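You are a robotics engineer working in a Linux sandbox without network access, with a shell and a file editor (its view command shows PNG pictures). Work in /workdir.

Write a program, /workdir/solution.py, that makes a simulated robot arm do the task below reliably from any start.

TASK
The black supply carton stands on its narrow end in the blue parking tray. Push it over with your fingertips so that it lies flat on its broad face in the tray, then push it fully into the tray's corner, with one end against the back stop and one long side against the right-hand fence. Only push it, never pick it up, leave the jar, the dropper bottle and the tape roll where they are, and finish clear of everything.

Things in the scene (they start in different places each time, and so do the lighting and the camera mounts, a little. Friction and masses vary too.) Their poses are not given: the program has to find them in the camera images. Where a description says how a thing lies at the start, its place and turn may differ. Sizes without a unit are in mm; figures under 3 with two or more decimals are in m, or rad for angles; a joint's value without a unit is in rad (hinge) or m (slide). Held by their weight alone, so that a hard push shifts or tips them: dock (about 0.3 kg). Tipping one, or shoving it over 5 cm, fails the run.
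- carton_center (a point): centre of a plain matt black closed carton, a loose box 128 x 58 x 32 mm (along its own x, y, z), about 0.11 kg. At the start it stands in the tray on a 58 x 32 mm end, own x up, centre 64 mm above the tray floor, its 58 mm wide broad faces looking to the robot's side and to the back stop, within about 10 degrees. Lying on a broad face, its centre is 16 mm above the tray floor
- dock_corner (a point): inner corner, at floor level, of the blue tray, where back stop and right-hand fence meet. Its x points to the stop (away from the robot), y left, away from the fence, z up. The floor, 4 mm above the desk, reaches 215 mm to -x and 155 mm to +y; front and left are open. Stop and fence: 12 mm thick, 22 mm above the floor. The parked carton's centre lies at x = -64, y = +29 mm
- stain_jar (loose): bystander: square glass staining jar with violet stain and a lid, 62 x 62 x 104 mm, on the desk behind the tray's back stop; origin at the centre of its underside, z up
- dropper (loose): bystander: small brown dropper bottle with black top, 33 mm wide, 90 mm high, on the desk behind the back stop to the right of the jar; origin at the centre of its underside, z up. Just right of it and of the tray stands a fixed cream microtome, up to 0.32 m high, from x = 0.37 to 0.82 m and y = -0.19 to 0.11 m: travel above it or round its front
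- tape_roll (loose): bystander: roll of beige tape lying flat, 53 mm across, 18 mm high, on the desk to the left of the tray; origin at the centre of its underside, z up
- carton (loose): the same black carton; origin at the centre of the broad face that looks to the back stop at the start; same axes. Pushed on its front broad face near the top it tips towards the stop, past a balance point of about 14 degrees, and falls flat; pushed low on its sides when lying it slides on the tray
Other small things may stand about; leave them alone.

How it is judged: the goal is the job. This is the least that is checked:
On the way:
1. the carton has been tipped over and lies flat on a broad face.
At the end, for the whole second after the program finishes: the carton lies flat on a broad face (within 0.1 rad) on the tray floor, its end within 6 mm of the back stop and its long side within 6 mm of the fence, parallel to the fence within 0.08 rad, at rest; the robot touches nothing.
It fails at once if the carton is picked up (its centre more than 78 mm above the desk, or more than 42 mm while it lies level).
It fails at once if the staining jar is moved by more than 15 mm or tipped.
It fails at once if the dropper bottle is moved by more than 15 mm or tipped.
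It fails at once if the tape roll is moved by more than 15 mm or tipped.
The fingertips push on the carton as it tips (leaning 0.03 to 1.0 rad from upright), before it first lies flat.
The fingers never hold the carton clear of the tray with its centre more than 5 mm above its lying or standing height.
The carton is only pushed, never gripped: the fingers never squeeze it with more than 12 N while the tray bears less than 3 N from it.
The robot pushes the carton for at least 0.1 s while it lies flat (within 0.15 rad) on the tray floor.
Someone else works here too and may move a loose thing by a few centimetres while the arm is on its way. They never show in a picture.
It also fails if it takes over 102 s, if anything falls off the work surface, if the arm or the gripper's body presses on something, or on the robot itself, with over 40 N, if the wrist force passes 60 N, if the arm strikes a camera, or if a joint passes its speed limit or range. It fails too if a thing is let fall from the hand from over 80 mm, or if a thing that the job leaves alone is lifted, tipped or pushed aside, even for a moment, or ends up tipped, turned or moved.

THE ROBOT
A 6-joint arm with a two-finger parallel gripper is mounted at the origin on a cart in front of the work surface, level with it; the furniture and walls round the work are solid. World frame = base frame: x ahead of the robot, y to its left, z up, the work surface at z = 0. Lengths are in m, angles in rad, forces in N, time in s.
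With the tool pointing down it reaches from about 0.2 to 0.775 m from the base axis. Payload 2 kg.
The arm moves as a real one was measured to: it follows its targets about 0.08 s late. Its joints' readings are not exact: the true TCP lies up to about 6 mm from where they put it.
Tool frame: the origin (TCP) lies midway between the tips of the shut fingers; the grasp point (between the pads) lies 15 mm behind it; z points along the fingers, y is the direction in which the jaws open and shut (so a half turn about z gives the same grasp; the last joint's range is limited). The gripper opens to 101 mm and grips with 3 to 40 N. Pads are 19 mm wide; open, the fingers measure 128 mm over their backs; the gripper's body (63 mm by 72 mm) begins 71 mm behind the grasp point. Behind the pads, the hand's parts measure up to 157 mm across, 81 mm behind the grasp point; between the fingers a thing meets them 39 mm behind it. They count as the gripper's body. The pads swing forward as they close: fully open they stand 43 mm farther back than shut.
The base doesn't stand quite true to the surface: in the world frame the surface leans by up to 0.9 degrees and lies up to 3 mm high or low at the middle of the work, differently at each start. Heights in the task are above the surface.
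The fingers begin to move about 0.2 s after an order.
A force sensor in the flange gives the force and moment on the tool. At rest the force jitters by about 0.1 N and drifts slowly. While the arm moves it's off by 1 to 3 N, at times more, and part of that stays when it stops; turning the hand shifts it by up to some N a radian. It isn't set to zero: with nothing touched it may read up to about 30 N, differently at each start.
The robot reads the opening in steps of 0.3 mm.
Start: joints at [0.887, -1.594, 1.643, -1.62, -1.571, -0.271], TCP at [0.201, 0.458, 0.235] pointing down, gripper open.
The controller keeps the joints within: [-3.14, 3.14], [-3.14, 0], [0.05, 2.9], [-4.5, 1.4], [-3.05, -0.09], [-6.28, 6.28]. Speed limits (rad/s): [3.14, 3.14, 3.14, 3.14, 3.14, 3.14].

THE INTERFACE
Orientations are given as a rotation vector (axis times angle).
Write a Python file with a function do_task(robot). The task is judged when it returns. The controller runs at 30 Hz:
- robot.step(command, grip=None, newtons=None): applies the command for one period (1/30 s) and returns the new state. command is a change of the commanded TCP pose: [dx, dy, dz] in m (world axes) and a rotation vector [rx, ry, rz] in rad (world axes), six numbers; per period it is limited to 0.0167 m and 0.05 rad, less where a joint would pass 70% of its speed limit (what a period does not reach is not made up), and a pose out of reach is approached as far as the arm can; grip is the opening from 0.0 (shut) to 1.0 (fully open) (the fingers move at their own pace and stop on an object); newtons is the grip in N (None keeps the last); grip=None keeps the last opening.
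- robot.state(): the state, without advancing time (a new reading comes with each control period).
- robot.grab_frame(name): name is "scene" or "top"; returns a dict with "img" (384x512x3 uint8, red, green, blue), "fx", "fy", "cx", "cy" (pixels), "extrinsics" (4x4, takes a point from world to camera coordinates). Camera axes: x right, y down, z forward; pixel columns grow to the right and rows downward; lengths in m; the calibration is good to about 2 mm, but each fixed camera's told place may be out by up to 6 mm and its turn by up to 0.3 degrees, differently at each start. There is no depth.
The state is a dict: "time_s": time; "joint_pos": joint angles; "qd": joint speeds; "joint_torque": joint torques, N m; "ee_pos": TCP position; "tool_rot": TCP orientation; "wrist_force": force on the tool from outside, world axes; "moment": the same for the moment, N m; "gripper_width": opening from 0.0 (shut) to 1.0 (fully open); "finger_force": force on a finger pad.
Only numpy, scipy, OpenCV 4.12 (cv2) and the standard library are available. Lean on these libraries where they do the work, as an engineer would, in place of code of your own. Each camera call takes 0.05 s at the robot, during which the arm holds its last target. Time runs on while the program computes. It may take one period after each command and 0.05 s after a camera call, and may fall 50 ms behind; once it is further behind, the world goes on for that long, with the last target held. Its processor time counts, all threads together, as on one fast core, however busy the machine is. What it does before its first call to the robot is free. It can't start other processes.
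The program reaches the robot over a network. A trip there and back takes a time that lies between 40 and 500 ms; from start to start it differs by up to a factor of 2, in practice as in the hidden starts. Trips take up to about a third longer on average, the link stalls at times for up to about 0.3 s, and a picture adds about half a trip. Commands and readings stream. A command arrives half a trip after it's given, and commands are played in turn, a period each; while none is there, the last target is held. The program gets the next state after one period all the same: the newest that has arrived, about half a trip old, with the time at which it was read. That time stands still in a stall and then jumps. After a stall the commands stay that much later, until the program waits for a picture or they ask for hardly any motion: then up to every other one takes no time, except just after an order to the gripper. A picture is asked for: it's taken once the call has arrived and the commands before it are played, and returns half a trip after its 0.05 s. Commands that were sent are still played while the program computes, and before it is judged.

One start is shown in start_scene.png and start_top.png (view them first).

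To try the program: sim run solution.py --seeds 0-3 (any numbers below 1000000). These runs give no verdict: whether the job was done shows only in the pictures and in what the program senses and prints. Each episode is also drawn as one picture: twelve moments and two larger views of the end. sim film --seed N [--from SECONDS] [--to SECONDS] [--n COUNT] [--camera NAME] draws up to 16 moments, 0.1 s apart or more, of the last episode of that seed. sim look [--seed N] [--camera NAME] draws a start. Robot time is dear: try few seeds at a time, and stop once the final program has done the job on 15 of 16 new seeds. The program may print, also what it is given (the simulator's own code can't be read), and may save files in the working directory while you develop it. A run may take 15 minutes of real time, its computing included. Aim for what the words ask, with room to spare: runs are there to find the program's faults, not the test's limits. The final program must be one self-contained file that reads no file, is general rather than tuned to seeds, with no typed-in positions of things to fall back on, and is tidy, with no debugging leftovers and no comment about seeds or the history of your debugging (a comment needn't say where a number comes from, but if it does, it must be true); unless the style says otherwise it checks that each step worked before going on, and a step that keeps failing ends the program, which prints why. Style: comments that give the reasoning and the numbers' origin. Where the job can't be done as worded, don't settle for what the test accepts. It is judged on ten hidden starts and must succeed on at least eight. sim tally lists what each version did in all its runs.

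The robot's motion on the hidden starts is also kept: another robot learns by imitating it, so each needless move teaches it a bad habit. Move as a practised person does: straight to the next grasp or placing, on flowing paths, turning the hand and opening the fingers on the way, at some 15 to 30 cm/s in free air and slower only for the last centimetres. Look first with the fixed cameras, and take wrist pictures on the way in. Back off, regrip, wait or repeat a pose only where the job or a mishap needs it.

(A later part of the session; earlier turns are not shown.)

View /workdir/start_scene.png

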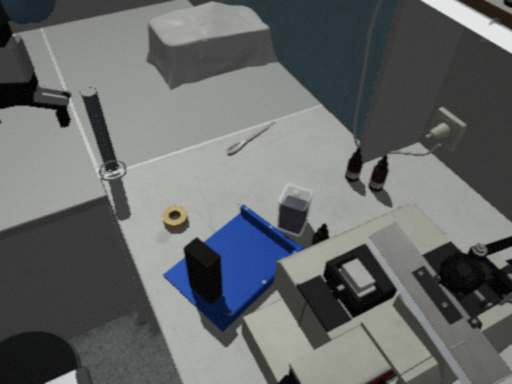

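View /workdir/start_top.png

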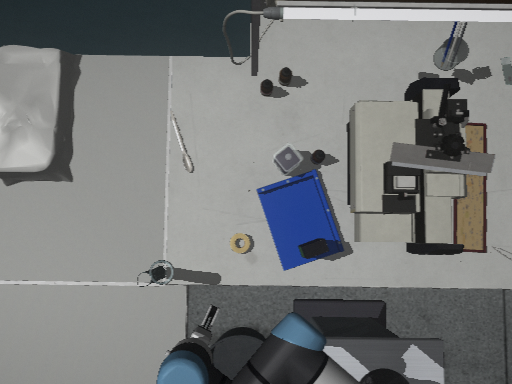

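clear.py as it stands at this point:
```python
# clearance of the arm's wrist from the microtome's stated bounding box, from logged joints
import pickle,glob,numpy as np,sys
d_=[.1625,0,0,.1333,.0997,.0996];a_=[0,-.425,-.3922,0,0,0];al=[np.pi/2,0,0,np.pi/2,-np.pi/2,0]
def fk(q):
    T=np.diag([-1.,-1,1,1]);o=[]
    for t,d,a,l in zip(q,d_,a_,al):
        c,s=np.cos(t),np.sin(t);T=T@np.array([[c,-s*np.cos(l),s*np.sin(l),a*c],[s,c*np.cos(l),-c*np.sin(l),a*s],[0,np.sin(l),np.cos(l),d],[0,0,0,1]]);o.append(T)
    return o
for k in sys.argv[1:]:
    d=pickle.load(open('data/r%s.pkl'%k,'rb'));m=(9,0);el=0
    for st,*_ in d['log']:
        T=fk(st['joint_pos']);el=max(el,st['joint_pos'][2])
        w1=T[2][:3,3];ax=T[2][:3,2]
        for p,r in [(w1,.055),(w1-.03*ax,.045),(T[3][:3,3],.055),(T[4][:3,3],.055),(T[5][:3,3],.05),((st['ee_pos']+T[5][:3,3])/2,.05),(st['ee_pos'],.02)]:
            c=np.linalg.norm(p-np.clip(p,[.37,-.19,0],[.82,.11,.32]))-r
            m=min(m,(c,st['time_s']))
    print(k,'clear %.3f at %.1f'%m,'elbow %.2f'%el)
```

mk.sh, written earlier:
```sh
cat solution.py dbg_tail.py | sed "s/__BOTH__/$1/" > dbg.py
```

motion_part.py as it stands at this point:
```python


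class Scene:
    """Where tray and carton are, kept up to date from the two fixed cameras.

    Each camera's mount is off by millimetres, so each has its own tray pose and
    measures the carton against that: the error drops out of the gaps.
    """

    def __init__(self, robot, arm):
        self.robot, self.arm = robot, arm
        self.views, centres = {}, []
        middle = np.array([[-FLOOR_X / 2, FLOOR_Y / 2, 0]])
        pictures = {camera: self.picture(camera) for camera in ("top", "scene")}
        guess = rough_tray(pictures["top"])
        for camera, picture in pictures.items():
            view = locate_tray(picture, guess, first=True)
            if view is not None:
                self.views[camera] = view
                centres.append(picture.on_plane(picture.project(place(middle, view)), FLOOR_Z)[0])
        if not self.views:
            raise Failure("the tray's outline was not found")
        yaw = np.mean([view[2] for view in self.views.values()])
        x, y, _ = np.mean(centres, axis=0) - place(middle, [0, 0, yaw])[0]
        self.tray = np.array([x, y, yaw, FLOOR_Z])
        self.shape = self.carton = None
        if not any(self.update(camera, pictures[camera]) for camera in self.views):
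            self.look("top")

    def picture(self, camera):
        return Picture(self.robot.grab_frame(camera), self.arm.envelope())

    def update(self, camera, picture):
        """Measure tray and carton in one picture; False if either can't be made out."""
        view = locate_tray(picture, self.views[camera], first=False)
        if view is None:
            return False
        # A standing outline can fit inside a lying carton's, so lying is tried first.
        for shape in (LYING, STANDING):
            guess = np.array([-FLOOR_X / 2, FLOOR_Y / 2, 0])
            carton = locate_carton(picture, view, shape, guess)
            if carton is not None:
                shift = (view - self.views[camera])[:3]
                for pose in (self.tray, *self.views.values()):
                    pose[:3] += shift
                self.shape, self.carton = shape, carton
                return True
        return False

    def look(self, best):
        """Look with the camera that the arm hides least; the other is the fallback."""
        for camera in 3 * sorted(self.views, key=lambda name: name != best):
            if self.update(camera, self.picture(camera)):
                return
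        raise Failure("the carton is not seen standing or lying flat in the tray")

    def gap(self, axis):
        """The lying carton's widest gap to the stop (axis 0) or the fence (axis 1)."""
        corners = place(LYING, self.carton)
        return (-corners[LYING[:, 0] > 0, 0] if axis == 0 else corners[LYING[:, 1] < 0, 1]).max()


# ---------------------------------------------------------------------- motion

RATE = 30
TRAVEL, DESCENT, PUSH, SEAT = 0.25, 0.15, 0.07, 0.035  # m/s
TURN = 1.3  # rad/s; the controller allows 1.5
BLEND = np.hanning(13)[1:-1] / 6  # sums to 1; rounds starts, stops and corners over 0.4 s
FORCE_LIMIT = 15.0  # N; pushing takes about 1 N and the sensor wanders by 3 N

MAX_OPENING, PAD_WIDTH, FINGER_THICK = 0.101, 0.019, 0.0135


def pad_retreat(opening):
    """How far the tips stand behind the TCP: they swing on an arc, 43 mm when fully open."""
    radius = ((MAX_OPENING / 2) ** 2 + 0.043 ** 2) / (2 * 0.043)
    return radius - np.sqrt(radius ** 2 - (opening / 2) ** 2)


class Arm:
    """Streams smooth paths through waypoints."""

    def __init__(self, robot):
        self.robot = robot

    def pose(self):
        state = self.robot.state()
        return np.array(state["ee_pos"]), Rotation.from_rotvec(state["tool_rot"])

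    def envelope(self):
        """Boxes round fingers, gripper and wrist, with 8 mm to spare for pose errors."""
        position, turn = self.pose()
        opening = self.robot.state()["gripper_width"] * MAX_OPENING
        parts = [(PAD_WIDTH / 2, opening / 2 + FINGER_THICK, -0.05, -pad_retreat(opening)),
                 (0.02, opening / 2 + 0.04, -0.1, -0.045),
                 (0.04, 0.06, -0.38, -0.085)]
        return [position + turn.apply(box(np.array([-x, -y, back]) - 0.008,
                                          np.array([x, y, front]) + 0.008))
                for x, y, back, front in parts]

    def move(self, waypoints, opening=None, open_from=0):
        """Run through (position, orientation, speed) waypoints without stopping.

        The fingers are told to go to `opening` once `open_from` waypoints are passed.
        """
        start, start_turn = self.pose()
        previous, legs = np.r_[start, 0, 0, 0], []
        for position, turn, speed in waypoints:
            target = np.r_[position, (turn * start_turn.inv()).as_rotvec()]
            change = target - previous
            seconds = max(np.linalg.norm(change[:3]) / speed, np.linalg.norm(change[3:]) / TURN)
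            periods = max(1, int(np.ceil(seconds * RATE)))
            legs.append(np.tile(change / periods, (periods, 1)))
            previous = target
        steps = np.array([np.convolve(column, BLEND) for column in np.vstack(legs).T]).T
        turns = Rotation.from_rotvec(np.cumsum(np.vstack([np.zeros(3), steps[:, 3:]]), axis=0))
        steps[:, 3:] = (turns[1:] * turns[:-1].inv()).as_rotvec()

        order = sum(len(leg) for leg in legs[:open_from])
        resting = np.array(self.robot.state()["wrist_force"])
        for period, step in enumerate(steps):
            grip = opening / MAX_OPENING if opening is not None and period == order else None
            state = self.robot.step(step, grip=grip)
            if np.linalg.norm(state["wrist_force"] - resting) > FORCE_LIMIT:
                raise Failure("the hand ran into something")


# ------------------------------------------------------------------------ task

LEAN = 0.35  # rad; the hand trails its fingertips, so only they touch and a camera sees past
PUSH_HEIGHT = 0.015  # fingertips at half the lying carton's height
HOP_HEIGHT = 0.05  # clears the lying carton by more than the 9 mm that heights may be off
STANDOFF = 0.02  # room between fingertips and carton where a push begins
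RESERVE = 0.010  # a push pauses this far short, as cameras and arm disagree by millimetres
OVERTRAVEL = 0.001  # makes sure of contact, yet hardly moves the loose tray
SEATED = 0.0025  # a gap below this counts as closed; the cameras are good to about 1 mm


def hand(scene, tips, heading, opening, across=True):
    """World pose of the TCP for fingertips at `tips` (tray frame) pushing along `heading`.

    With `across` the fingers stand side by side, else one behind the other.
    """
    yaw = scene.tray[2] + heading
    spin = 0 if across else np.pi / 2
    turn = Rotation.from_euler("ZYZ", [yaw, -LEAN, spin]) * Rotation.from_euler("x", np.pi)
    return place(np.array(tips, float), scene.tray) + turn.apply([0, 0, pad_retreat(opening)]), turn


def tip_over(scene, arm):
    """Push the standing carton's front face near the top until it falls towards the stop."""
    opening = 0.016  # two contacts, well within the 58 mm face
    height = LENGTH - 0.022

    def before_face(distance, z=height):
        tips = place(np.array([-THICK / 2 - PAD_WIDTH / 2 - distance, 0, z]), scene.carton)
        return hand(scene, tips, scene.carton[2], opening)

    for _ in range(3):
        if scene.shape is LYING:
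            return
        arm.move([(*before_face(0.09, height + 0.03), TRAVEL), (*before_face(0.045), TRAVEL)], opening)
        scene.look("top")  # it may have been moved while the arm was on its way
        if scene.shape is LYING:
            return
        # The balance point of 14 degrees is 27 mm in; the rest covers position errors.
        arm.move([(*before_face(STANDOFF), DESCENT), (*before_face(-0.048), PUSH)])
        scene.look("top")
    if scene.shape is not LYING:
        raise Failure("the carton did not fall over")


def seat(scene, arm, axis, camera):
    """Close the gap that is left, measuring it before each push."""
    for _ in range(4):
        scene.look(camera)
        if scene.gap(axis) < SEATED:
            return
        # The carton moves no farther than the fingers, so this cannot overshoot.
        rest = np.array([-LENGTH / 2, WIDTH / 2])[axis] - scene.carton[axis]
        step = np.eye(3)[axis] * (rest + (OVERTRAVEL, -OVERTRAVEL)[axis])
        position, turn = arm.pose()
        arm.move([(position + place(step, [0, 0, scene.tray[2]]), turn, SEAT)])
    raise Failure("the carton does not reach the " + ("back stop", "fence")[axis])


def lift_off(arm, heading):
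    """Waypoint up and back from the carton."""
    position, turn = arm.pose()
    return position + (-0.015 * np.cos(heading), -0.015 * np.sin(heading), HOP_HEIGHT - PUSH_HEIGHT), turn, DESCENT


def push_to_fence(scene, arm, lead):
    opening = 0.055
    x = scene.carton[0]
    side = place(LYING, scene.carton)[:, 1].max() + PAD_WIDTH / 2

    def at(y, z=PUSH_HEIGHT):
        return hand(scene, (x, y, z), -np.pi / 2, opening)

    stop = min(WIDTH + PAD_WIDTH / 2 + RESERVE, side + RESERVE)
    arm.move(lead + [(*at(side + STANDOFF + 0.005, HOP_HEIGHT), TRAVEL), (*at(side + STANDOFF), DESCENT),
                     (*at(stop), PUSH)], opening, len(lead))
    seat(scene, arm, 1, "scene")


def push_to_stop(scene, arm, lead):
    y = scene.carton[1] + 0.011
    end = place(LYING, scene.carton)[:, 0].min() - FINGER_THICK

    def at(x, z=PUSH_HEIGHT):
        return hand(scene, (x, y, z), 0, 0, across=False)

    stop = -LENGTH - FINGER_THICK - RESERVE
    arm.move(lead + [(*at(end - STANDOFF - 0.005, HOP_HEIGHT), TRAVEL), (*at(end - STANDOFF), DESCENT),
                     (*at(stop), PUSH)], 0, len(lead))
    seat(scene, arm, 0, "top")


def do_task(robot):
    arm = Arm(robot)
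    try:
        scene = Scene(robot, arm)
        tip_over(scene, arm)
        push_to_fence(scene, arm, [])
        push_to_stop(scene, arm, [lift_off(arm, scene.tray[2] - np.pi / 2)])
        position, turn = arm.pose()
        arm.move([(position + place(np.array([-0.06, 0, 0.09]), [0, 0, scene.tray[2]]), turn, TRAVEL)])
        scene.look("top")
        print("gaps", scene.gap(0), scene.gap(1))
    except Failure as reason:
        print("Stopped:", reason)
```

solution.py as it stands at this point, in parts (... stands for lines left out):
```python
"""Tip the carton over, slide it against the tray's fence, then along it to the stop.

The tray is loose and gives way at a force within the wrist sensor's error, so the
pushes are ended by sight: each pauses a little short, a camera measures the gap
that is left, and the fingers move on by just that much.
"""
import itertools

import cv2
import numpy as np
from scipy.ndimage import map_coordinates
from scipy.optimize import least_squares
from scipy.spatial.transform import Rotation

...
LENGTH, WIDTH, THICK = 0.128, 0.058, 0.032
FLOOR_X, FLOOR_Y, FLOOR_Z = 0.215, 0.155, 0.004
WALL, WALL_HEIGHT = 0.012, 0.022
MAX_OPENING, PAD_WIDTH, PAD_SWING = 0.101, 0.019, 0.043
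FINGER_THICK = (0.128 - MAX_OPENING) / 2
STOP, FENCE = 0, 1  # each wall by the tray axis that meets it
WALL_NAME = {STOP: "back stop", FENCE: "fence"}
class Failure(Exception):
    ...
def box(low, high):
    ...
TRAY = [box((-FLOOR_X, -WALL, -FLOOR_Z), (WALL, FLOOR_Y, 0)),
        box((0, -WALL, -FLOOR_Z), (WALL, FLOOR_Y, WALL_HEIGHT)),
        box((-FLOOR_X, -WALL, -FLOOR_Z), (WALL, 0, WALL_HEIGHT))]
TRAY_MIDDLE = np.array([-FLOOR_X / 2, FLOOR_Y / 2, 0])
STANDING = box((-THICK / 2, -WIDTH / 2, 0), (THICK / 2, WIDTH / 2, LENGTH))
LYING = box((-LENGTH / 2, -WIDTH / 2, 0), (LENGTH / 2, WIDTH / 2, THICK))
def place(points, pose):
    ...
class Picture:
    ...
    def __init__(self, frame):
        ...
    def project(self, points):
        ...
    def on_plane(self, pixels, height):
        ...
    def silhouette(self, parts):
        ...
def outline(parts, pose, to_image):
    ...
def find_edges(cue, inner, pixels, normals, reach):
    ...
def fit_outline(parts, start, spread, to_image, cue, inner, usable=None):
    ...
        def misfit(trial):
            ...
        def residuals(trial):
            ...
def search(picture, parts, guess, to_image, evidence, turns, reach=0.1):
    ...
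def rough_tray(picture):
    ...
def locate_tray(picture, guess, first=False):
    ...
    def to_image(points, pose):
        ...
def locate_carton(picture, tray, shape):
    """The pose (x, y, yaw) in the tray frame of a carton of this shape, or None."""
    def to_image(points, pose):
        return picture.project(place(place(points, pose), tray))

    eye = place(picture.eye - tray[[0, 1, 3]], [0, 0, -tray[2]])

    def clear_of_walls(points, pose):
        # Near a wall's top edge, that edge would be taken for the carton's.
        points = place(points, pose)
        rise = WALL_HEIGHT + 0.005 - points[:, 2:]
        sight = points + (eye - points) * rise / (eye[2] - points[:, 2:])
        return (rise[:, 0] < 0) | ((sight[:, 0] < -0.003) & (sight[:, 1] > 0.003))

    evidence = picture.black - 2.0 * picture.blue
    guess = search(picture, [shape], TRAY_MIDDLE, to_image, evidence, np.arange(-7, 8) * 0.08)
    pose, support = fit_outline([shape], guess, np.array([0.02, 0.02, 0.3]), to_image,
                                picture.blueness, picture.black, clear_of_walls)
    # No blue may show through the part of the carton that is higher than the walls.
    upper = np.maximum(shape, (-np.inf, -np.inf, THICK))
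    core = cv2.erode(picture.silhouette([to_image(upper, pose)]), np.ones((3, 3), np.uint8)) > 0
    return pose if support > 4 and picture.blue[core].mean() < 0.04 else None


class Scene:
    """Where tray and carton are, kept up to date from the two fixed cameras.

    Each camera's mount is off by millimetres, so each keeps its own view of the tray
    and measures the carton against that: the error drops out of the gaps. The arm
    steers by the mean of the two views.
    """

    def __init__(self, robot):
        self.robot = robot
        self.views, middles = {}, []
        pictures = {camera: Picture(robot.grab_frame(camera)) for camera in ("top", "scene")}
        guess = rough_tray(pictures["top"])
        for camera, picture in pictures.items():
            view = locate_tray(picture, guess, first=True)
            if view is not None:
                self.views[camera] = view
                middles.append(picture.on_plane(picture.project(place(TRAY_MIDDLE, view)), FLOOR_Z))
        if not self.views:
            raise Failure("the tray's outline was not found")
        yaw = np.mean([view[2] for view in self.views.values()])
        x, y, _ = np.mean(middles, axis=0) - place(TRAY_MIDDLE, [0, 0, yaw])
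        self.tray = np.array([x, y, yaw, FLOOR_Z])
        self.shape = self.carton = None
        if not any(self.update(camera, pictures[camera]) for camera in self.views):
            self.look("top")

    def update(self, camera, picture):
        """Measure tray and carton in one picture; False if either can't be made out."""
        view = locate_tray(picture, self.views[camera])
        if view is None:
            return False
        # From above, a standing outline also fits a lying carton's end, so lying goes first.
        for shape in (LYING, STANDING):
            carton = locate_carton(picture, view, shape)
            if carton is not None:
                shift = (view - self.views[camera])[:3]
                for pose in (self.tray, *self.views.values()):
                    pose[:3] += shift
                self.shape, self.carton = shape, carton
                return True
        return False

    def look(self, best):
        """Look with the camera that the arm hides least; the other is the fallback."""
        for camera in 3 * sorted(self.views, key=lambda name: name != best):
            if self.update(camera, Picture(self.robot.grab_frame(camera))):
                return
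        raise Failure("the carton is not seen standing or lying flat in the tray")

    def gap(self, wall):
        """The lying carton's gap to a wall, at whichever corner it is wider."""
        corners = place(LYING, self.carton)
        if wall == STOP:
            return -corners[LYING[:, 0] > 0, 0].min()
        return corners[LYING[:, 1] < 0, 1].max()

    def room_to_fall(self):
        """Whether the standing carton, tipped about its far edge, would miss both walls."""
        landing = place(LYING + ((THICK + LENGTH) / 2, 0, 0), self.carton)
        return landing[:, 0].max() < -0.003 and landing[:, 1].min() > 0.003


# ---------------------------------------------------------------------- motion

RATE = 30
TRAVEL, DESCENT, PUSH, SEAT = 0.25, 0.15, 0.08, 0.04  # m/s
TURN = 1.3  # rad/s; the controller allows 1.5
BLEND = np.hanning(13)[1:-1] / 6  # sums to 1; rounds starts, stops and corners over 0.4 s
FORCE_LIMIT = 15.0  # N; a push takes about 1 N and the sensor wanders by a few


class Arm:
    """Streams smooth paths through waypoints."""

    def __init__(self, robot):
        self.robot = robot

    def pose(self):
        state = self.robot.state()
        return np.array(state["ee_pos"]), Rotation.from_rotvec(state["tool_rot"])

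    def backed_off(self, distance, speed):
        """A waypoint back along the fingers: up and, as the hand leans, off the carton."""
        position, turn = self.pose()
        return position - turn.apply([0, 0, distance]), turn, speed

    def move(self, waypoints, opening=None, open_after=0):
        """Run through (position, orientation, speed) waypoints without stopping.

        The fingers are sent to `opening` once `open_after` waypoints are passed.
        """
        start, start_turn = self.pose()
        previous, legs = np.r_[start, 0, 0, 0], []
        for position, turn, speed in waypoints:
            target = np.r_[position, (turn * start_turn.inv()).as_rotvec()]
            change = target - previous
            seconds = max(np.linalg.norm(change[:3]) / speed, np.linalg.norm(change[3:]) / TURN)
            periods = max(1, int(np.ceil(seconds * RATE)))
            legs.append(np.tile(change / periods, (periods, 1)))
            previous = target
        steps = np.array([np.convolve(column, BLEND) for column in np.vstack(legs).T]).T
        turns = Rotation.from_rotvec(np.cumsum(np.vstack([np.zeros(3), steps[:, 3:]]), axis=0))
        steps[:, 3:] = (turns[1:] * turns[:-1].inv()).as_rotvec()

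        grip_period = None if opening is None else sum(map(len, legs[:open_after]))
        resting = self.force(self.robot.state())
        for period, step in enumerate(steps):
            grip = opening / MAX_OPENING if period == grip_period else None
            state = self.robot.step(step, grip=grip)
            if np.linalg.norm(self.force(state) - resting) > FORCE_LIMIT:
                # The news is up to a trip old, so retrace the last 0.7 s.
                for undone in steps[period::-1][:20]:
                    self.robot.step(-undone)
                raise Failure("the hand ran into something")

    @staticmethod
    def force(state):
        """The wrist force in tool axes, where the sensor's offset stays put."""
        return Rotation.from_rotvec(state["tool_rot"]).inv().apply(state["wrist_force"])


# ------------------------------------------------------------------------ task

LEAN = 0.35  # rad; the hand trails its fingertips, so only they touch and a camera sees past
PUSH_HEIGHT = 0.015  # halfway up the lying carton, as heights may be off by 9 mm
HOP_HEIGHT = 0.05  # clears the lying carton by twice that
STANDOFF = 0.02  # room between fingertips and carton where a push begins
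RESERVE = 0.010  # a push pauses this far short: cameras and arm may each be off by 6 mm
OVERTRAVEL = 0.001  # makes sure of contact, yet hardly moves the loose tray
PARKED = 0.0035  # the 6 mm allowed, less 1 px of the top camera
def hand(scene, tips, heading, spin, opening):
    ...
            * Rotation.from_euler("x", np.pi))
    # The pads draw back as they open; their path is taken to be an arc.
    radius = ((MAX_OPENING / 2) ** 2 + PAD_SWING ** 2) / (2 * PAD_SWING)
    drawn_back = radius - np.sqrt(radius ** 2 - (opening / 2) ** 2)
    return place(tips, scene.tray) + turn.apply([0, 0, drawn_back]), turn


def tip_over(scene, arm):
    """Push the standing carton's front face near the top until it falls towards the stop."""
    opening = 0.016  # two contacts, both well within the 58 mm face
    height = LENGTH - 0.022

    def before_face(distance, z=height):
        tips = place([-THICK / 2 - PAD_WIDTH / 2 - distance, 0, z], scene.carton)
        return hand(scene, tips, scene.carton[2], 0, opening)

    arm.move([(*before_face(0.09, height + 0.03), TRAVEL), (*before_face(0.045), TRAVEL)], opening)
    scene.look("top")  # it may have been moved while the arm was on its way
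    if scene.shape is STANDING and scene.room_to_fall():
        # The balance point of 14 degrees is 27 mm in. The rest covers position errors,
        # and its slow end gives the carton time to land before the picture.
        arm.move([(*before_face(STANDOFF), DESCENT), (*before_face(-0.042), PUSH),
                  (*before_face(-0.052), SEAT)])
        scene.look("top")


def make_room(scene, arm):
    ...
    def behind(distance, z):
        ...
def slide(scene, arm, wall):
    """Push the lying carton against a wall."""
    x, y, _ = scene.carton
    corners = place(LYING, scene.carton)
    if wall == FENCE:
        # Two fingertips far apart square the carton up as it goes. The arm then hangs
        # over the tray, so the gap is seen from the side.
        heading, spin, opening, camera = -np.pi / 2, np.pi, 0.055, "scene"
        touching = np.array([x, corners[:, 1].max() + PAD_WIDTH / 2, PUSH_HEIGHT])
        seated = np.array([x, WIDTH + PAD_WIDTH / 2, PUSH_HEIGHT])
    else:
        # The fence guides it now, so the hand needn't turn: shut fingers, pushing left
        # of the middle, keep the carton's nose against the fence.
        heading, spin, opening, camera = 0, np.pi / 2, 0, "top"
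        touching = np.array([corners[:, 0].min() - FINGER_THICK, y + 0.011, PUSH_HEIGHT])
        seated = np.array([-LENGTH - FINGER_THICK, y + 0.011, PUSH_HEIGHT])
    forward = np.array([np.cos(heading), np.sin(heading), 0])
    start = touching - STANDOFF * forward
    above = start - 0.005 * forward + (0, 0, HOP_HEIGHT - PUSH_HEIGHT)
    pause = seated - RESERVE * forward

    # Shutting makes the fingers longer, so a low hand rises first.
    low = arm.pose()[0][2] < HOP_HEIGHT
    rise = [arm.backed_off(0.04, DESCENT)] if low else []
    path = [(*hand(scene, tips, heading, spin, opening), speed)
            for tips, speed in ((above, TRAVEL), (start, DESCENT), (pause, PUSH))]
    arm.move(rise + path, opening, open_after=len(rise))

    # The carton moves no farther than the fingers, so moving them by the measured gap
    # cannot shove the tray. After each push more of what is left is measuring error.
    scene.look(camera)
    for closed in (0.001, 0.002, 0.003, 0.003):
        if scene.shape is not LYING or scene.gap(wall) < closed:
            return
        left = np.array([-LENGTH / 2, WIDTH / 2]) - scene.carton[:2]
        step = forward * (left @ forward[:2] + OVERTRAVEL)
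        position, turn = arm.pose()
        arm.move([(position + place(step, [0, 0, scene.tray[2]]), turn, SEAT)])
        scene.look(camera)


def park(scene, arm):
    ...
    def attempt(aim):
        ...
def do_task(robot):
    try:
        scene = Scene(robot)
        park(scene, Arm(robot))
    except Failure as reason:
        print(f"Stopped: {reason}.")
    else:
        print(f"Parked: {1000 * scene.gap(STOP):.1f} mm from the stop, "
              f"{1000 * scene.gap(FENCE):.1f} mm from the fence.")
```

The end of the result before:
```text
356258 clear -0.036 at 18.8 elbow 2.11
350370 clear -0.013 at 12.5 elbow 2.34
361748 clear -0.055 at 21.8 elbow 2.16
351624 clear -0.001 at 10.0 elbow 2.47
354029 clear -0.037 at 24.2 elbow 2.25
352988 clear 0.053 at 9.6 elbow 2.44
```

```bash
cd /workdir; cat > lean.py <<'E'
import sys; sys.argv=sys.argv[:1]
from clear import *
from solution import *
def ik(p,R):
    def r(q):
        T=fk(q)[5]; return np.r_[T[:3,3]+.2336*T[:3,2]-p,.3*(Rotation.from_matrix(T[:3,:3])*R.inv()).as_rotvec()]
    return least_squares(r,[.4,-1.3,2,-2.3,-1.7,1.]).x
def cl(q):
    T=fk(q);w1=T[2][:3,3];ax=T[2][:3,2];el=T[1][:3,3]
    L=[(w1,.055),(w1-.03*ax,.045),(T[3][:3,3],.055),(T[4][:3,3],.055),(T[5][:3,3],.05),(.8*w1+.2*el,.045),(.6*w1+.4*el,.045)]
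    return min(np.linalg.norm(p-np.clip(p,[.37,-.19,0],[.82,.11,.32]))-r for p,r in L), min(np.linalg.norm(p-np.clip(p,[.33,.58,0],[.33,.58,.21]))-r-.015 for p,r in L),w1
trays=[(.657,.22,-.194),(.634,.304,.416),(.691,.185,-.141),(.609,.206,.182),(.519,.25,-.015),(.70,.20,.2),(.70,.16,-.25),(.56,.25,.45),(.53,.30,-.2),(.55,.36,.4)]
np.set_printoptions(precision=0,suppress=True,linewidth=200)
for name,tips,opts in (('end',(-.141,.04,.015),[(0,.35),(0,.55),(-.5,.45),(-.785,.45),(-.785,.5),(-1,.5),(-.785,.55)]),('side',(-.085,.067,.008),[(-1.57,.35),(-1.57,.45)]),('tip',(-.135,.07,.106),[(0,.35)]),('room',(-.15,.05,.015),[(3.14,.35)])):
  for h,l in opts:
    o=[];w=[];e=[]
    for t in trays:
        R=Rotation.from_euler('ZYZ',[t[2]+h,-l,1.57-h])*Rotation.from_euler('x',np.pi)
        P=place(tips,[*t,.004]);q=ik(P,R);c=cl(q);o.append(c[:2]);e.append(q[2]);w.append(place(c[2]-P,[0,0,-t[2]]))
    print(name,h,l,np.array(o)[:,0]*1000,'cyl',np.min(np.array(o)[:,1])*1000//1,'elbow %.2f'%max(e),'w1 rel',np.max(w,0)*1000)
d=pickle.load(open('data/s3_356258.pkl','rb'))
E
python3 lean.py
```

```text
end 0 0.35 [-34. -12. -55.  33.  67. -50. -55.  32.  64.  37.] cyl 134.0 elbow 2.46 w1 rel [-77. -97. 290.]
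end 0 0.55 [-11.  39. -28.  42. 105.   2. -45.  39. 100.  82.] cyl 130.0 elbow 2.65 w1 rel [-119.  -90.  251.]
end -0.5 0.45 [ 34.  -1. -12.  29.  70. -47. -11.  82. 124.  62.] cyl 83.0 elbow 2.48 w1 rel [-75. -51. 295.]
end -0.785 0.45 [ 61.  -0.  16.   2.  73. -45.  14.  65. 147.  76.] cyl 65.0 elbow 2.40 w1 rel [-50. -28. 308.]
end -0.785 0.5 [ 72.   9.  27.   9.  84. -42.  26.  72. 159.  86.] cyl 55.0 elbow 2.42 w1 rel [-57. -21. 303.]
end -1 0.5 [ 86.  28.  44.   0.  92. -17.  40.  51. 161. 103.] cyl 48.0 elbow 2.33 w1 rel [-32.  -4. 313.]
end -0.785 0.55 [ 81.  19.  38.  17.  96. -34.  38.  80. 169.  97.] cyl 46.0 elbow 2.45 w1 rel [-63. -13. 298.]
side -1.57 0.35 [ 73.  87.  37.  25.  89.  19.  21.  30. 126. 134.] cyl 81.0 elbow 1.93 w1 rel [ 29. -24. 338.]
side -1.57 0.45 [ 87.  99.  64.  54. 113.  47.  47.  58. 144. 149.] cyl 59.0 elbow 1.91 w1 rel [ 36.   1. 334.]
tip 0 0.35 [ 39.  24.  21.  47.  77.  14.  22.  65. 106.  61.] cyl 141.0 elbow 2.30 w1 rel [ -72. -108.  291.]
room 3.14 0.35 [ -9.  16. -10.  -9.  -0.  -9. -11.  -7.  26.  60.] cyl 179.0 elbow 1.82 w1 rel [ 110. -115.  347.]
```

```bash
cd /workdir; cat > tri.py <<'E'
import pickle
from solution import *
d=pickle.load(open('data/s2_350370.pkl','rb'))
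a=cv2.resize(d['scene']['img'][184:384,220:512],None,fx=3,fy=3);b=cv2.resize(d['top']['img'][70:270,320:512],None,fx=3,fy=3)
cv2.imwrite('v.png',np.hstack([a,b])[...,::-1])
E
python3 tri.py
```

View /workdir/v.png

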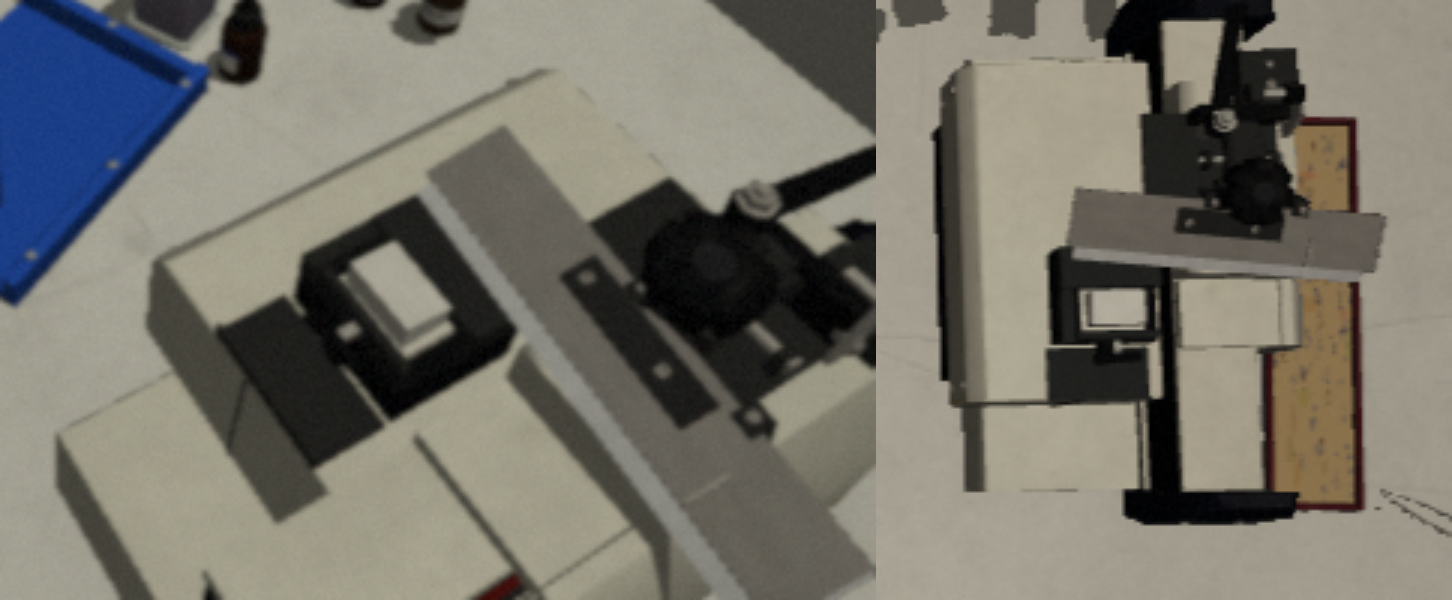

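```bash
cd /workdir; cat >> tri.py <<'E'
P=[np.array([[f['fx'],0,f['cx']],[0,f['fy'],f['cy']],[0,0,1]])@f['extrinsics'][:3] for f in (d['scene'],d['top'])]
for n,s,t in (('front deck',(58,438),(987,490)),('body corner',(163,262),(987,402)),('knife',(428,172),(1070,247)),('block',(347,263),(1090,322)),('knob',(710,255),(1262,192)),('step',(416,436),(1180,490))):
    X=cv2.triangulatePoints(P[0],P[1],np.array([220+s[0]/3,184+s[1]/3]),np.array([320+(t[0]-876)/3,70+t[1]/3]));X=(X/X[3]).ravel()
    print(n,X[:3].round(3),[((p@X)[:2]/(p@X)[2]).round() for p in P],(220+s[0]//3,184+s[1]//3))
E
python3 tri.py
```

```text
front deck [0.406 0.078 0.082] [array([236., 330.]), array([357., 232.])] (239, 330)
body corner [0.477 0.095 0.175] [array([271., 272.]), array([358., 202.])] (274, 271)
knife [0.589 0.042 0.237] [array([358., 242.]), array([386., 151.])] (362, 241)
block [0.533 0.026 0.223] [array([332., 272.]), array([392., 176.])] (335, 271)
knob [ 0.617 -0.076  0.303] [array([452., 269.]), array([450., 132.])] (456, 269)
step [ 0.439 -0.044  0.276] [array([309., 328.]), array([434., 218.])] (358, 329)
```

```bash
cd /workdir; python3 - <<'E'
s=open('solution.py').read()
s=s.replace('import itertools\n','import contextlib\nimport itertools\n')
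s=s.replace('''    try:
        scene = Scene(robot)
        park(scene, Arm(robot))
    except Failure as reason:
        print(f"Stopped: {reason}.")
''','''    arm = Arm(robot)
    try:
        scene = Scene(robot)
        park(scene, arm)
    except Failure as reason:
        print(f"Stopped: {reason}.")
        if is_low(arm):
            with contextlib.suppress(Failure):
                arm.move([arm.backed_off(0.1, DESCENT)])
''')
s=s.replace('''    low = arm.pose()[0][2] < HOP_HEIGHT
    rise = [arm.backed_off(0.04, DESCENT)] if low else []
''','''    rise = [arm.backed_off(0.04, DESCENT)] if is_low(arm) else []
''')
s=s.replace('''def tip_over(scene, arm):''','''def is_low(arm):
    """Whether the fingers are down beside the carton."""
    return arm.pose()[0][2] < HOP_HEIGHT


def tip_over(scene, arm):''')
open('solution.py','w').write(s)
E
sim run solution.py --seeds 100-103 --film; sim run solution.py --seeds 104-107 --film
```

```text
seed 100: ran (15.06 s)
  peaks (forces smoothed over 0.04 s; joint_speed as a share of its limit): {'wrist_N': 2.26, 'joint_speed': 0.57}
  printed:
    Parked: -0.7 mm from the stop, -0.1 mm from the fence.
seed 101: ran (8.11 s, 0.07 s of it while the program computed)
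  peaks (forces smoothed over 0.04 s; joint_speed as a share of its limit): {'wrist_N': 2.79, 'joint_speed': 0.33}
  printed:
    Stopped: the hand ran into something.
seed 102: ran (14.32 s, 0.08 s of it while the program computed)
  peaks (forces smoothed over 0.04 s; joint_speed as a share of its limit): {'wrist_N': 2.23, 'joint_speed': 0.54}
  printed:
    Parked: -0.2 mm from the stop, -0.6 mm from the fence.
seed 103: ran (15.17 s, 0.07 s of it while the program computed)
  peaks (forces smoothed over 0.04 s; joint_speed as a share of its limit): {'wrist_N': 2.24, 'joint_speed': 0.55}
  printed:
    Parked: -0.1 mm from the stop, -0.2 mm from the fence.
seed 100 drawn, picture: /workdir/pics/film_16_100.png
seed 101 drawn, picture: /workdir/pics/film_16_101.png
seed 102 drawn, picture: /workdir/pics/film_16_102.png
seed 103 drawn, picture: /workdir/pics/film_16_103.png
4 run
seed 104: ran (15.09 s, 0.05 s of it while the program computed)
  peaks (forces smoothed over 0.04 s; joint_speed as a share of its limit): {'wrist_N': 2.24, 'joint_speed': 0.53}
  printed:
    Parked: -0.4 mm from the stop, 1.2 mm from the fence.
seed 105: ran (14.48 s, 0.05 s of it while the program computed)
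  peaks (forces smoothed over 0.04 s; joint_speed as a share of its limit): {'wrist_N': 2.43, 'joint_speed': 0.54}
  printed:
    Parked: -0.8 mm from the stop, -0.3 mm from the fence.
seed 106: ran (14.97 s, 0.05 s of it while the program computed)
  peaks (forces smoothed over 0.04 s; joint_speed as a share of its limit): {'wrist_N': 3.35, 'joint_speed': 0.54}
  printed:
    Parked: -0.3 mm from the stop, -0.4 mm from the fence.
seed 107: ran (14.85 s)
  peaks (forces smoothed over 0.04 s; joint_speed as a share of its limit): {'wrist_N': 2.21, 'joint_speed': 0.46}
  printed:
    Parked: -0.5 mm from the stop, -0.0 mm from the fence.
seed 104 drawn, picture: /workdir/pics/film_20_104.png
seed 105 drawn, picture: /workdir/pics/film_20_105.png
seed 106 drawn, picture: /workdir/pics/film_20_106.png
seed 107 drawn, picture: /workdir/pics/film_20_107.png
4 run
```

```bash
cd /workdir; sh mk.sh False; sim run dbg.py --seeds 101 | cut -c1-170; python3 - <<'E'
import pickle,glob,os
from solution import *
np.set_printoptions(precision=1,suppress=True)
f=max(glob.glob('data/r*.pkl'),key=os.path.getmtime)
d=pickle.load(open(f,'rb'))
for st,cmd,c,g in d['log'][::4]: print('%.2f'%st['time_s'],'tool',Arm.force(st),'world',st['wrist_force'],st['ee_pos']*1000,'%.2f'%st['joint_pos'][5])
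E
```

View /workdir/pics/film_16_101.png

```text
seed 101: ran (8.33 s, 0.18 s of it while the program computed)
  peaks (forces smoothed over 0.04 s; joint_speed as a share of its limit): {'wrist_N': 2.74, 'joint_speed': 0.33}
  printed:
     0.74 top   S c[-176.6   86.1  -42.6] tray[551.6 169.4 186.3] tcp [-291.5  348.7  231. ] err [-0.  0. -0.] F [  6.9 -11.3  -3. ] w1.00 cpu0.08
     2.83 top   S c[-176.6   86.1  -43.4] tray[551.6 169.4 186.1] tcp [-246.9   89.   105.3] err [-0.  -0.  -0.1] F [ 10.  -11.8  -1.9] w0.16 cpu0.08
     4.84 top   L c[-94.9  81.9 -41.9] tray[551.8 169.5 185.4] gaps 32.2 55.6 tcp [-150.1   84.7  105.5] err [-0. -0. -0.] F [ 10.1 -11.6  -1.9] w0.16 cpu0.04
    Stopped: the hand ran into something.
    id 321447
seed 101 drawn, picture: /workdir/pics/film_21_101.png
1 run
0.78 tool [-7.7 11.   3. ] world [  7.  -11.5  -3. ] [200.6 458.  235. ] -0.27
0.90 tool [-7.8 10.7  3. ] world [  6.6 -11.4  -3. ] [200.6 458.  235. ] -0.27
1.03 tool [-7.2 10.8  3.1] world [  6.9 -10.9  -3.1] [200.7 457.7 234.8] -0.27
1.16 tool [-6.2  9.3  1.4] world [ 5.8 -9.6 -1.4] [202.1 450.9 232.2] -0.25
1.30 tool [-6.7 10.4  1.8] world [  5.7 -11.   -1.8] [206.3 428.9 224. ] -0.20
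1.45 tool [-5.1 12.5  2.9] world [  7.  -11.6  -2.9] [212.3 395.6 211.5] -0.12
1.57 tool [-1.9 13.4  1.8] world [  8.5 -10.6  -1.5] [217.5 368.3 201.3] -0.06
1.72 tool [ 0.3 14.8  3.3] world [ 10.  -11.2  -2.5] [223.6 335.7 189. ] 0.01
1.80 tool [ 1.1 13.5  3.6] world [  9.2 -10.3  -2.7] [226.7 318.9 182.7] 0.04
1.94 tool [ 2.8 13.8  2.7] world [  9.3 -10.7  -1.4] [232.6 287.7 170.9] 0.09
2.12 tool [ 3.8 13.2  4.7] world [  8.9 -11.1  -3.1] [239.8 249.3 156.4] 0.14
2.24 tool [ 3.9 14.   3. ] world [  7.5 -12.7  -1.4] [246.5 223.  145.2] 0.17
2.39 tool [ 5.6 13.8  4.5] world [  8.9 -12.6  -2.3] [264.8 209.1 129.1] 0.16
2.93 tool [ 7.  13.   4.6] world [  9.9 -11.7  -1.9] [292.6 211.2 109.4] 0.14
3.06 tool [ 6.9 12.9  4.3] world [  9.7 -11.6  -1.7] [292.6 211.2 109.4] 0.14
3.18 tool [ 6.1 13.4  4.5] world [  9.1 -12.2  -2.2] [294.  211.4 109.4] 0.14
3.34 tool [ 6.2 13.7  4.7] world [  9.3 -12.5  -2.3] [304.3 212.9 109.5] 0.14
3.43 tool [ 7.1 12.9  5.4] world [ 10.3 -11.6  -2.7] [313.1 214.3 109.6] 0.13
3.60 tool [ 8.  13.1  4.9] world [ 11.  -11.7  -1.9] [327.7 216.3 109.5] 0.13
3.73 tool [ 6.7 12.8  4. ] world [  9.4 -11.6  -1.5] [331.2 216.8 109.4] 0.12
3.86 tool [ 7.1 12.8  4.1] world [  9.8 -11.5  -1.4] [339.6 218.  109.5] 0.12
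3.97 tool [ 6.  12.1  4.4] world [  8.8 -11.   -2.1] [347.9 219.3 109.5] 0.12
4.12 tool [ 7.2 12.5  5.4] world [ 10.3 -11.1  -2.6] [360.  221.  109.5] 0.11
4.27 tool [ 6.9 12.8  5. ] world [  9.9 -11.6  -2.3] [370.7 222.5 109.5] 0.11
4.40 tool [ 7.2 12.9  4.8] world [ 10.2 -11.6  -2. ] [379.1 223.7 109.5] 0.10
4.95 tool [ 7.3 12.7  4.7] world [ 10.1 -11.3  -1.9] [388.6 225.1 109.5] 0.10
5.08 tool [ 7.2 12.7  4.7] world [ 10.1 -11.4  -2. ] [388.6 225.1 109.5] 0.10
5.18 tool [ 6.9 13.3  4.6] world [  9.9 -11.9  -1.9] [388.8 225.4 109.2] 0.09
5.34 tool [ 5.7 13.3  4.3] world [  9.6 -11.5  -1.9] [391. 229. 106.] 0.02
5.45 tool [ 3.5 14.9  4.6] world [  9.5 -12.7  -2.4] [394.2 234.1 101.4] -0.09
5.61 tool [ 0.5 14.1  4.4] world [  8.5 -11.8  -2.6] [399.4 242.3  93.9] -0.25
5.72 tool [ 0.3 12.7  4.3] world [ 8.9 -9.7 -2.5] [403.1 248.4  88.4] -0.37
5.87 tool [-3.2 13.7  5.4] world [  8.9 -11.7  -3.4] [407.7 255.8  81.7] -0.51
6.01 tool [-7.1 11.   5. ] world [  6.2 -12.2  -3. ] [412.3 263.2  75. ] -0.64
6.11 tool [-8.2  9.3  4.3] world [  5.3 -11.8  -2.2] [415.5 268.5  70.2] -0.73
6.27 tool [-5.8  7.7  5.6] world [ 6.4 -8.4 -3.5] [420.7 276.7  62.8] -0.88
6.40 tool [-7.2  7.5  8.3] world [ 7.1 -9.7 -5.6] [424.2 282.6  57.5] -0.98
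6.52 tool [-9.3  7.6  7.5] world [  6.3 -11.9  -4.6] [422.1 279.8  59.8] -0.92
6.68 tool [-7.4 10.1  5.4] world [  7.1 -11.2  -3.1] [417.  270.9  68. ] -0.78
6.80 tool [-5.8 11.4  5. ] world [  7.6 -11.1  -2.9] [413.3 264.8  73.6] -0.67
```

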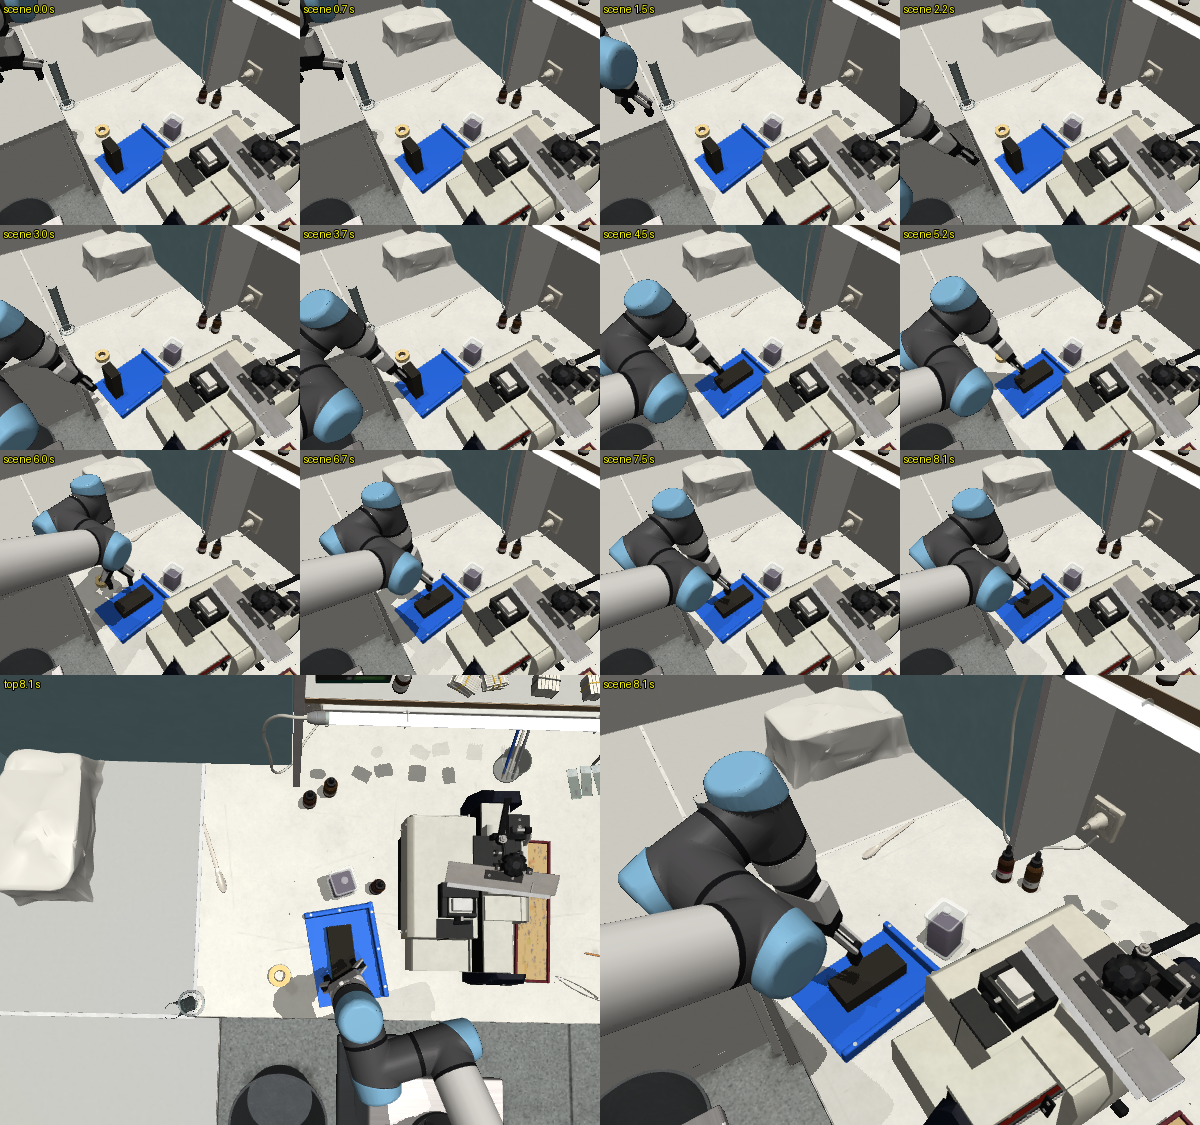

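```bash
cd /workdir; python3 - <<'E'
import pickle,glob,numpy as np
for f in glob.glob('data/r*.pkl'):
    F=np.array([l[0]['wrist_force'] for l in pickle.load(open(f,'rb'))['log']])
    print(f,['%.1f'%np.linalg.norm(F[k:]-F[:-k],axis=1).max() for k in (5,10,15)],'%.1f'%np.linalg.norm(F-F[0],axis=1).max())
s=open('solution.py').read()
s=s.replace('''FORCE_LIMIT = 15.0  # N; a push takes about 1 N and the sensor wanders by a few''','''FORCE_JUMP = 18.0  # N in 1/3 s; twice what the sensor's own errors reach in that time''')
s=s.replace('''        resting = self.force(self.robot.state())
''','''        # The sensor's offset shifts as the hand turns, so a knock is told by its quick rise.
        recent = collections.deque([self.robot.state()["wrist_force"]], maxlen=RATE // 3)
''')
s=s.replace('''            state = self.robot.step(step, grip=grip)
            if np.linalg.norm(self.force(state) - resting) > FORCE_LIMIT:
''','''            recent.append(self.robot.step(step, grip=grip)["wrist_force"])
            if np.linalg.norm(np.subtract(recent[-1], recent[0])) > FORCE_JUMP:
''')
a=s.index('\n    @staticmethod\n    def force');b=s.index('\n\n# ------------------------------------------------------------------------ task')
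s=s[:a]+s[b:]
s=s.replace('import contextlib\n','import collections\nimport contextlib\n')
open('solution.py','w').write(s)
E
sed -n '/^RATE/,/^LEAN/p' solution.py
```

```text
data/r350370.pkl ['4.4', '6.6', '6.9'] 7.3
data/r352988.pkl ['8.1', '7.4', '6.9'] 6.7
data/r321447.pkl ['4.7', '4.5', '4.9'] 4.2
data/r356258.pkl ['4.5', '5.3', '6.4'] 13.0
data/r354029.pkl ['5.4', '6.1', '7.0'] 6.2
data/r361748.pkl ['5.5', '5.7', '6.1'] 5.1
data/r351624.pkl ['5.3', '5.0', '6.2'] 3.9
RATE = 30
TRAVEL, DESCENT, PUSH, SEAT = 0.25, 0.15, 0.08, 0.04  # m/s
TURN = 1.3  # rad/s; the controller allows 1.5
BLEND = np.hanning(13)[1:-1] / 6  # sums to 1; rounds starts, stops and corners over 0.4 s
FORCE_JUMP = 18.0  # N in 1/3 s; twice what the sensor's own errors reach in that time


class Arm:
    """Streams smooth paths through waypoints."""

    def __init__(self, robot):
        self.robot = robot

    def pose(self):
        state = self.robot.state()
        return np.array(state["ee_pos"]), Rotation.from_rotvec(state["tool_rot"])

    def backed_off(self, distance, speed):
        """A waypoint back along the fingers: up and, as the hand leans, off the carton."""
        position, turn = self.pose()
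        return position - turn.apply([0, 0, distance]), turn, speed

    def move(self, waypoints, opening=None, open_after=0):
        """Run through (position, orientation, speed) waypoints without stopping.

        The fingers are sent to `opening` once `open_after` waypoints are passed.
        """
        start, start_turn = self.pose()
        previous, legs = np.r_[start, 0, 0, 0], []
        for position, turn, speed in waypoints:
            target = np.r_[position, (turn * start_turn.inv()).as_rotvec()]
            change = target - previous
            seconds = max(np.linalg.norm(change[:3]) / speed, np.linalg.norm(change[3:]) / TURN)
            periods = max(1, int(np.ceil(seconds * RATE)))
            legs.append(np.tile(change / periods, (periods, 1)))
            previous = target
        steps = np.array([np.convolve(column, BLEND) for column in np.vstack(legs).T]).T
        turns = Rotation.from_rotvec(np.cumsum(np.vstack([np.zeros(3), steps[:, 3:]]), axis=0))
        steps[:, 3:] = (turns[1:] * turns[:-1].inv()).as_rotvec()

        grip_period = None if opening is None else sum(map(len, legs[:open_after]))
        # The sensor's offset shifts as the hand turns, so a knock is told by its quick rise.
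        recent = collections.deque([self.robot.state()["wrist_force"]], maxlen=RATE // 3)
        for period, step in enumerate(steps):
            grip = opening / MAX_OPENING if period == grip_period else None
            recent.append(self.robot.step(step, grip=grip)["wrist_force"])
            if np.linalg.norm(np.subtract(recent[-1], recent[0])) > FORCE_JUMP:
                # The news is up to a trip old, so retrace the last 0.7 s.
                for undone in steps[period::-1][:20]:
                    self.robot.step(-undone)
                raise Failure("the hand ran into something")


# ------------------------------------------------------------------------ task

LEAN = 0.35  # rad; the hand trails its fingertips, so only they touch and a camera sees past
```

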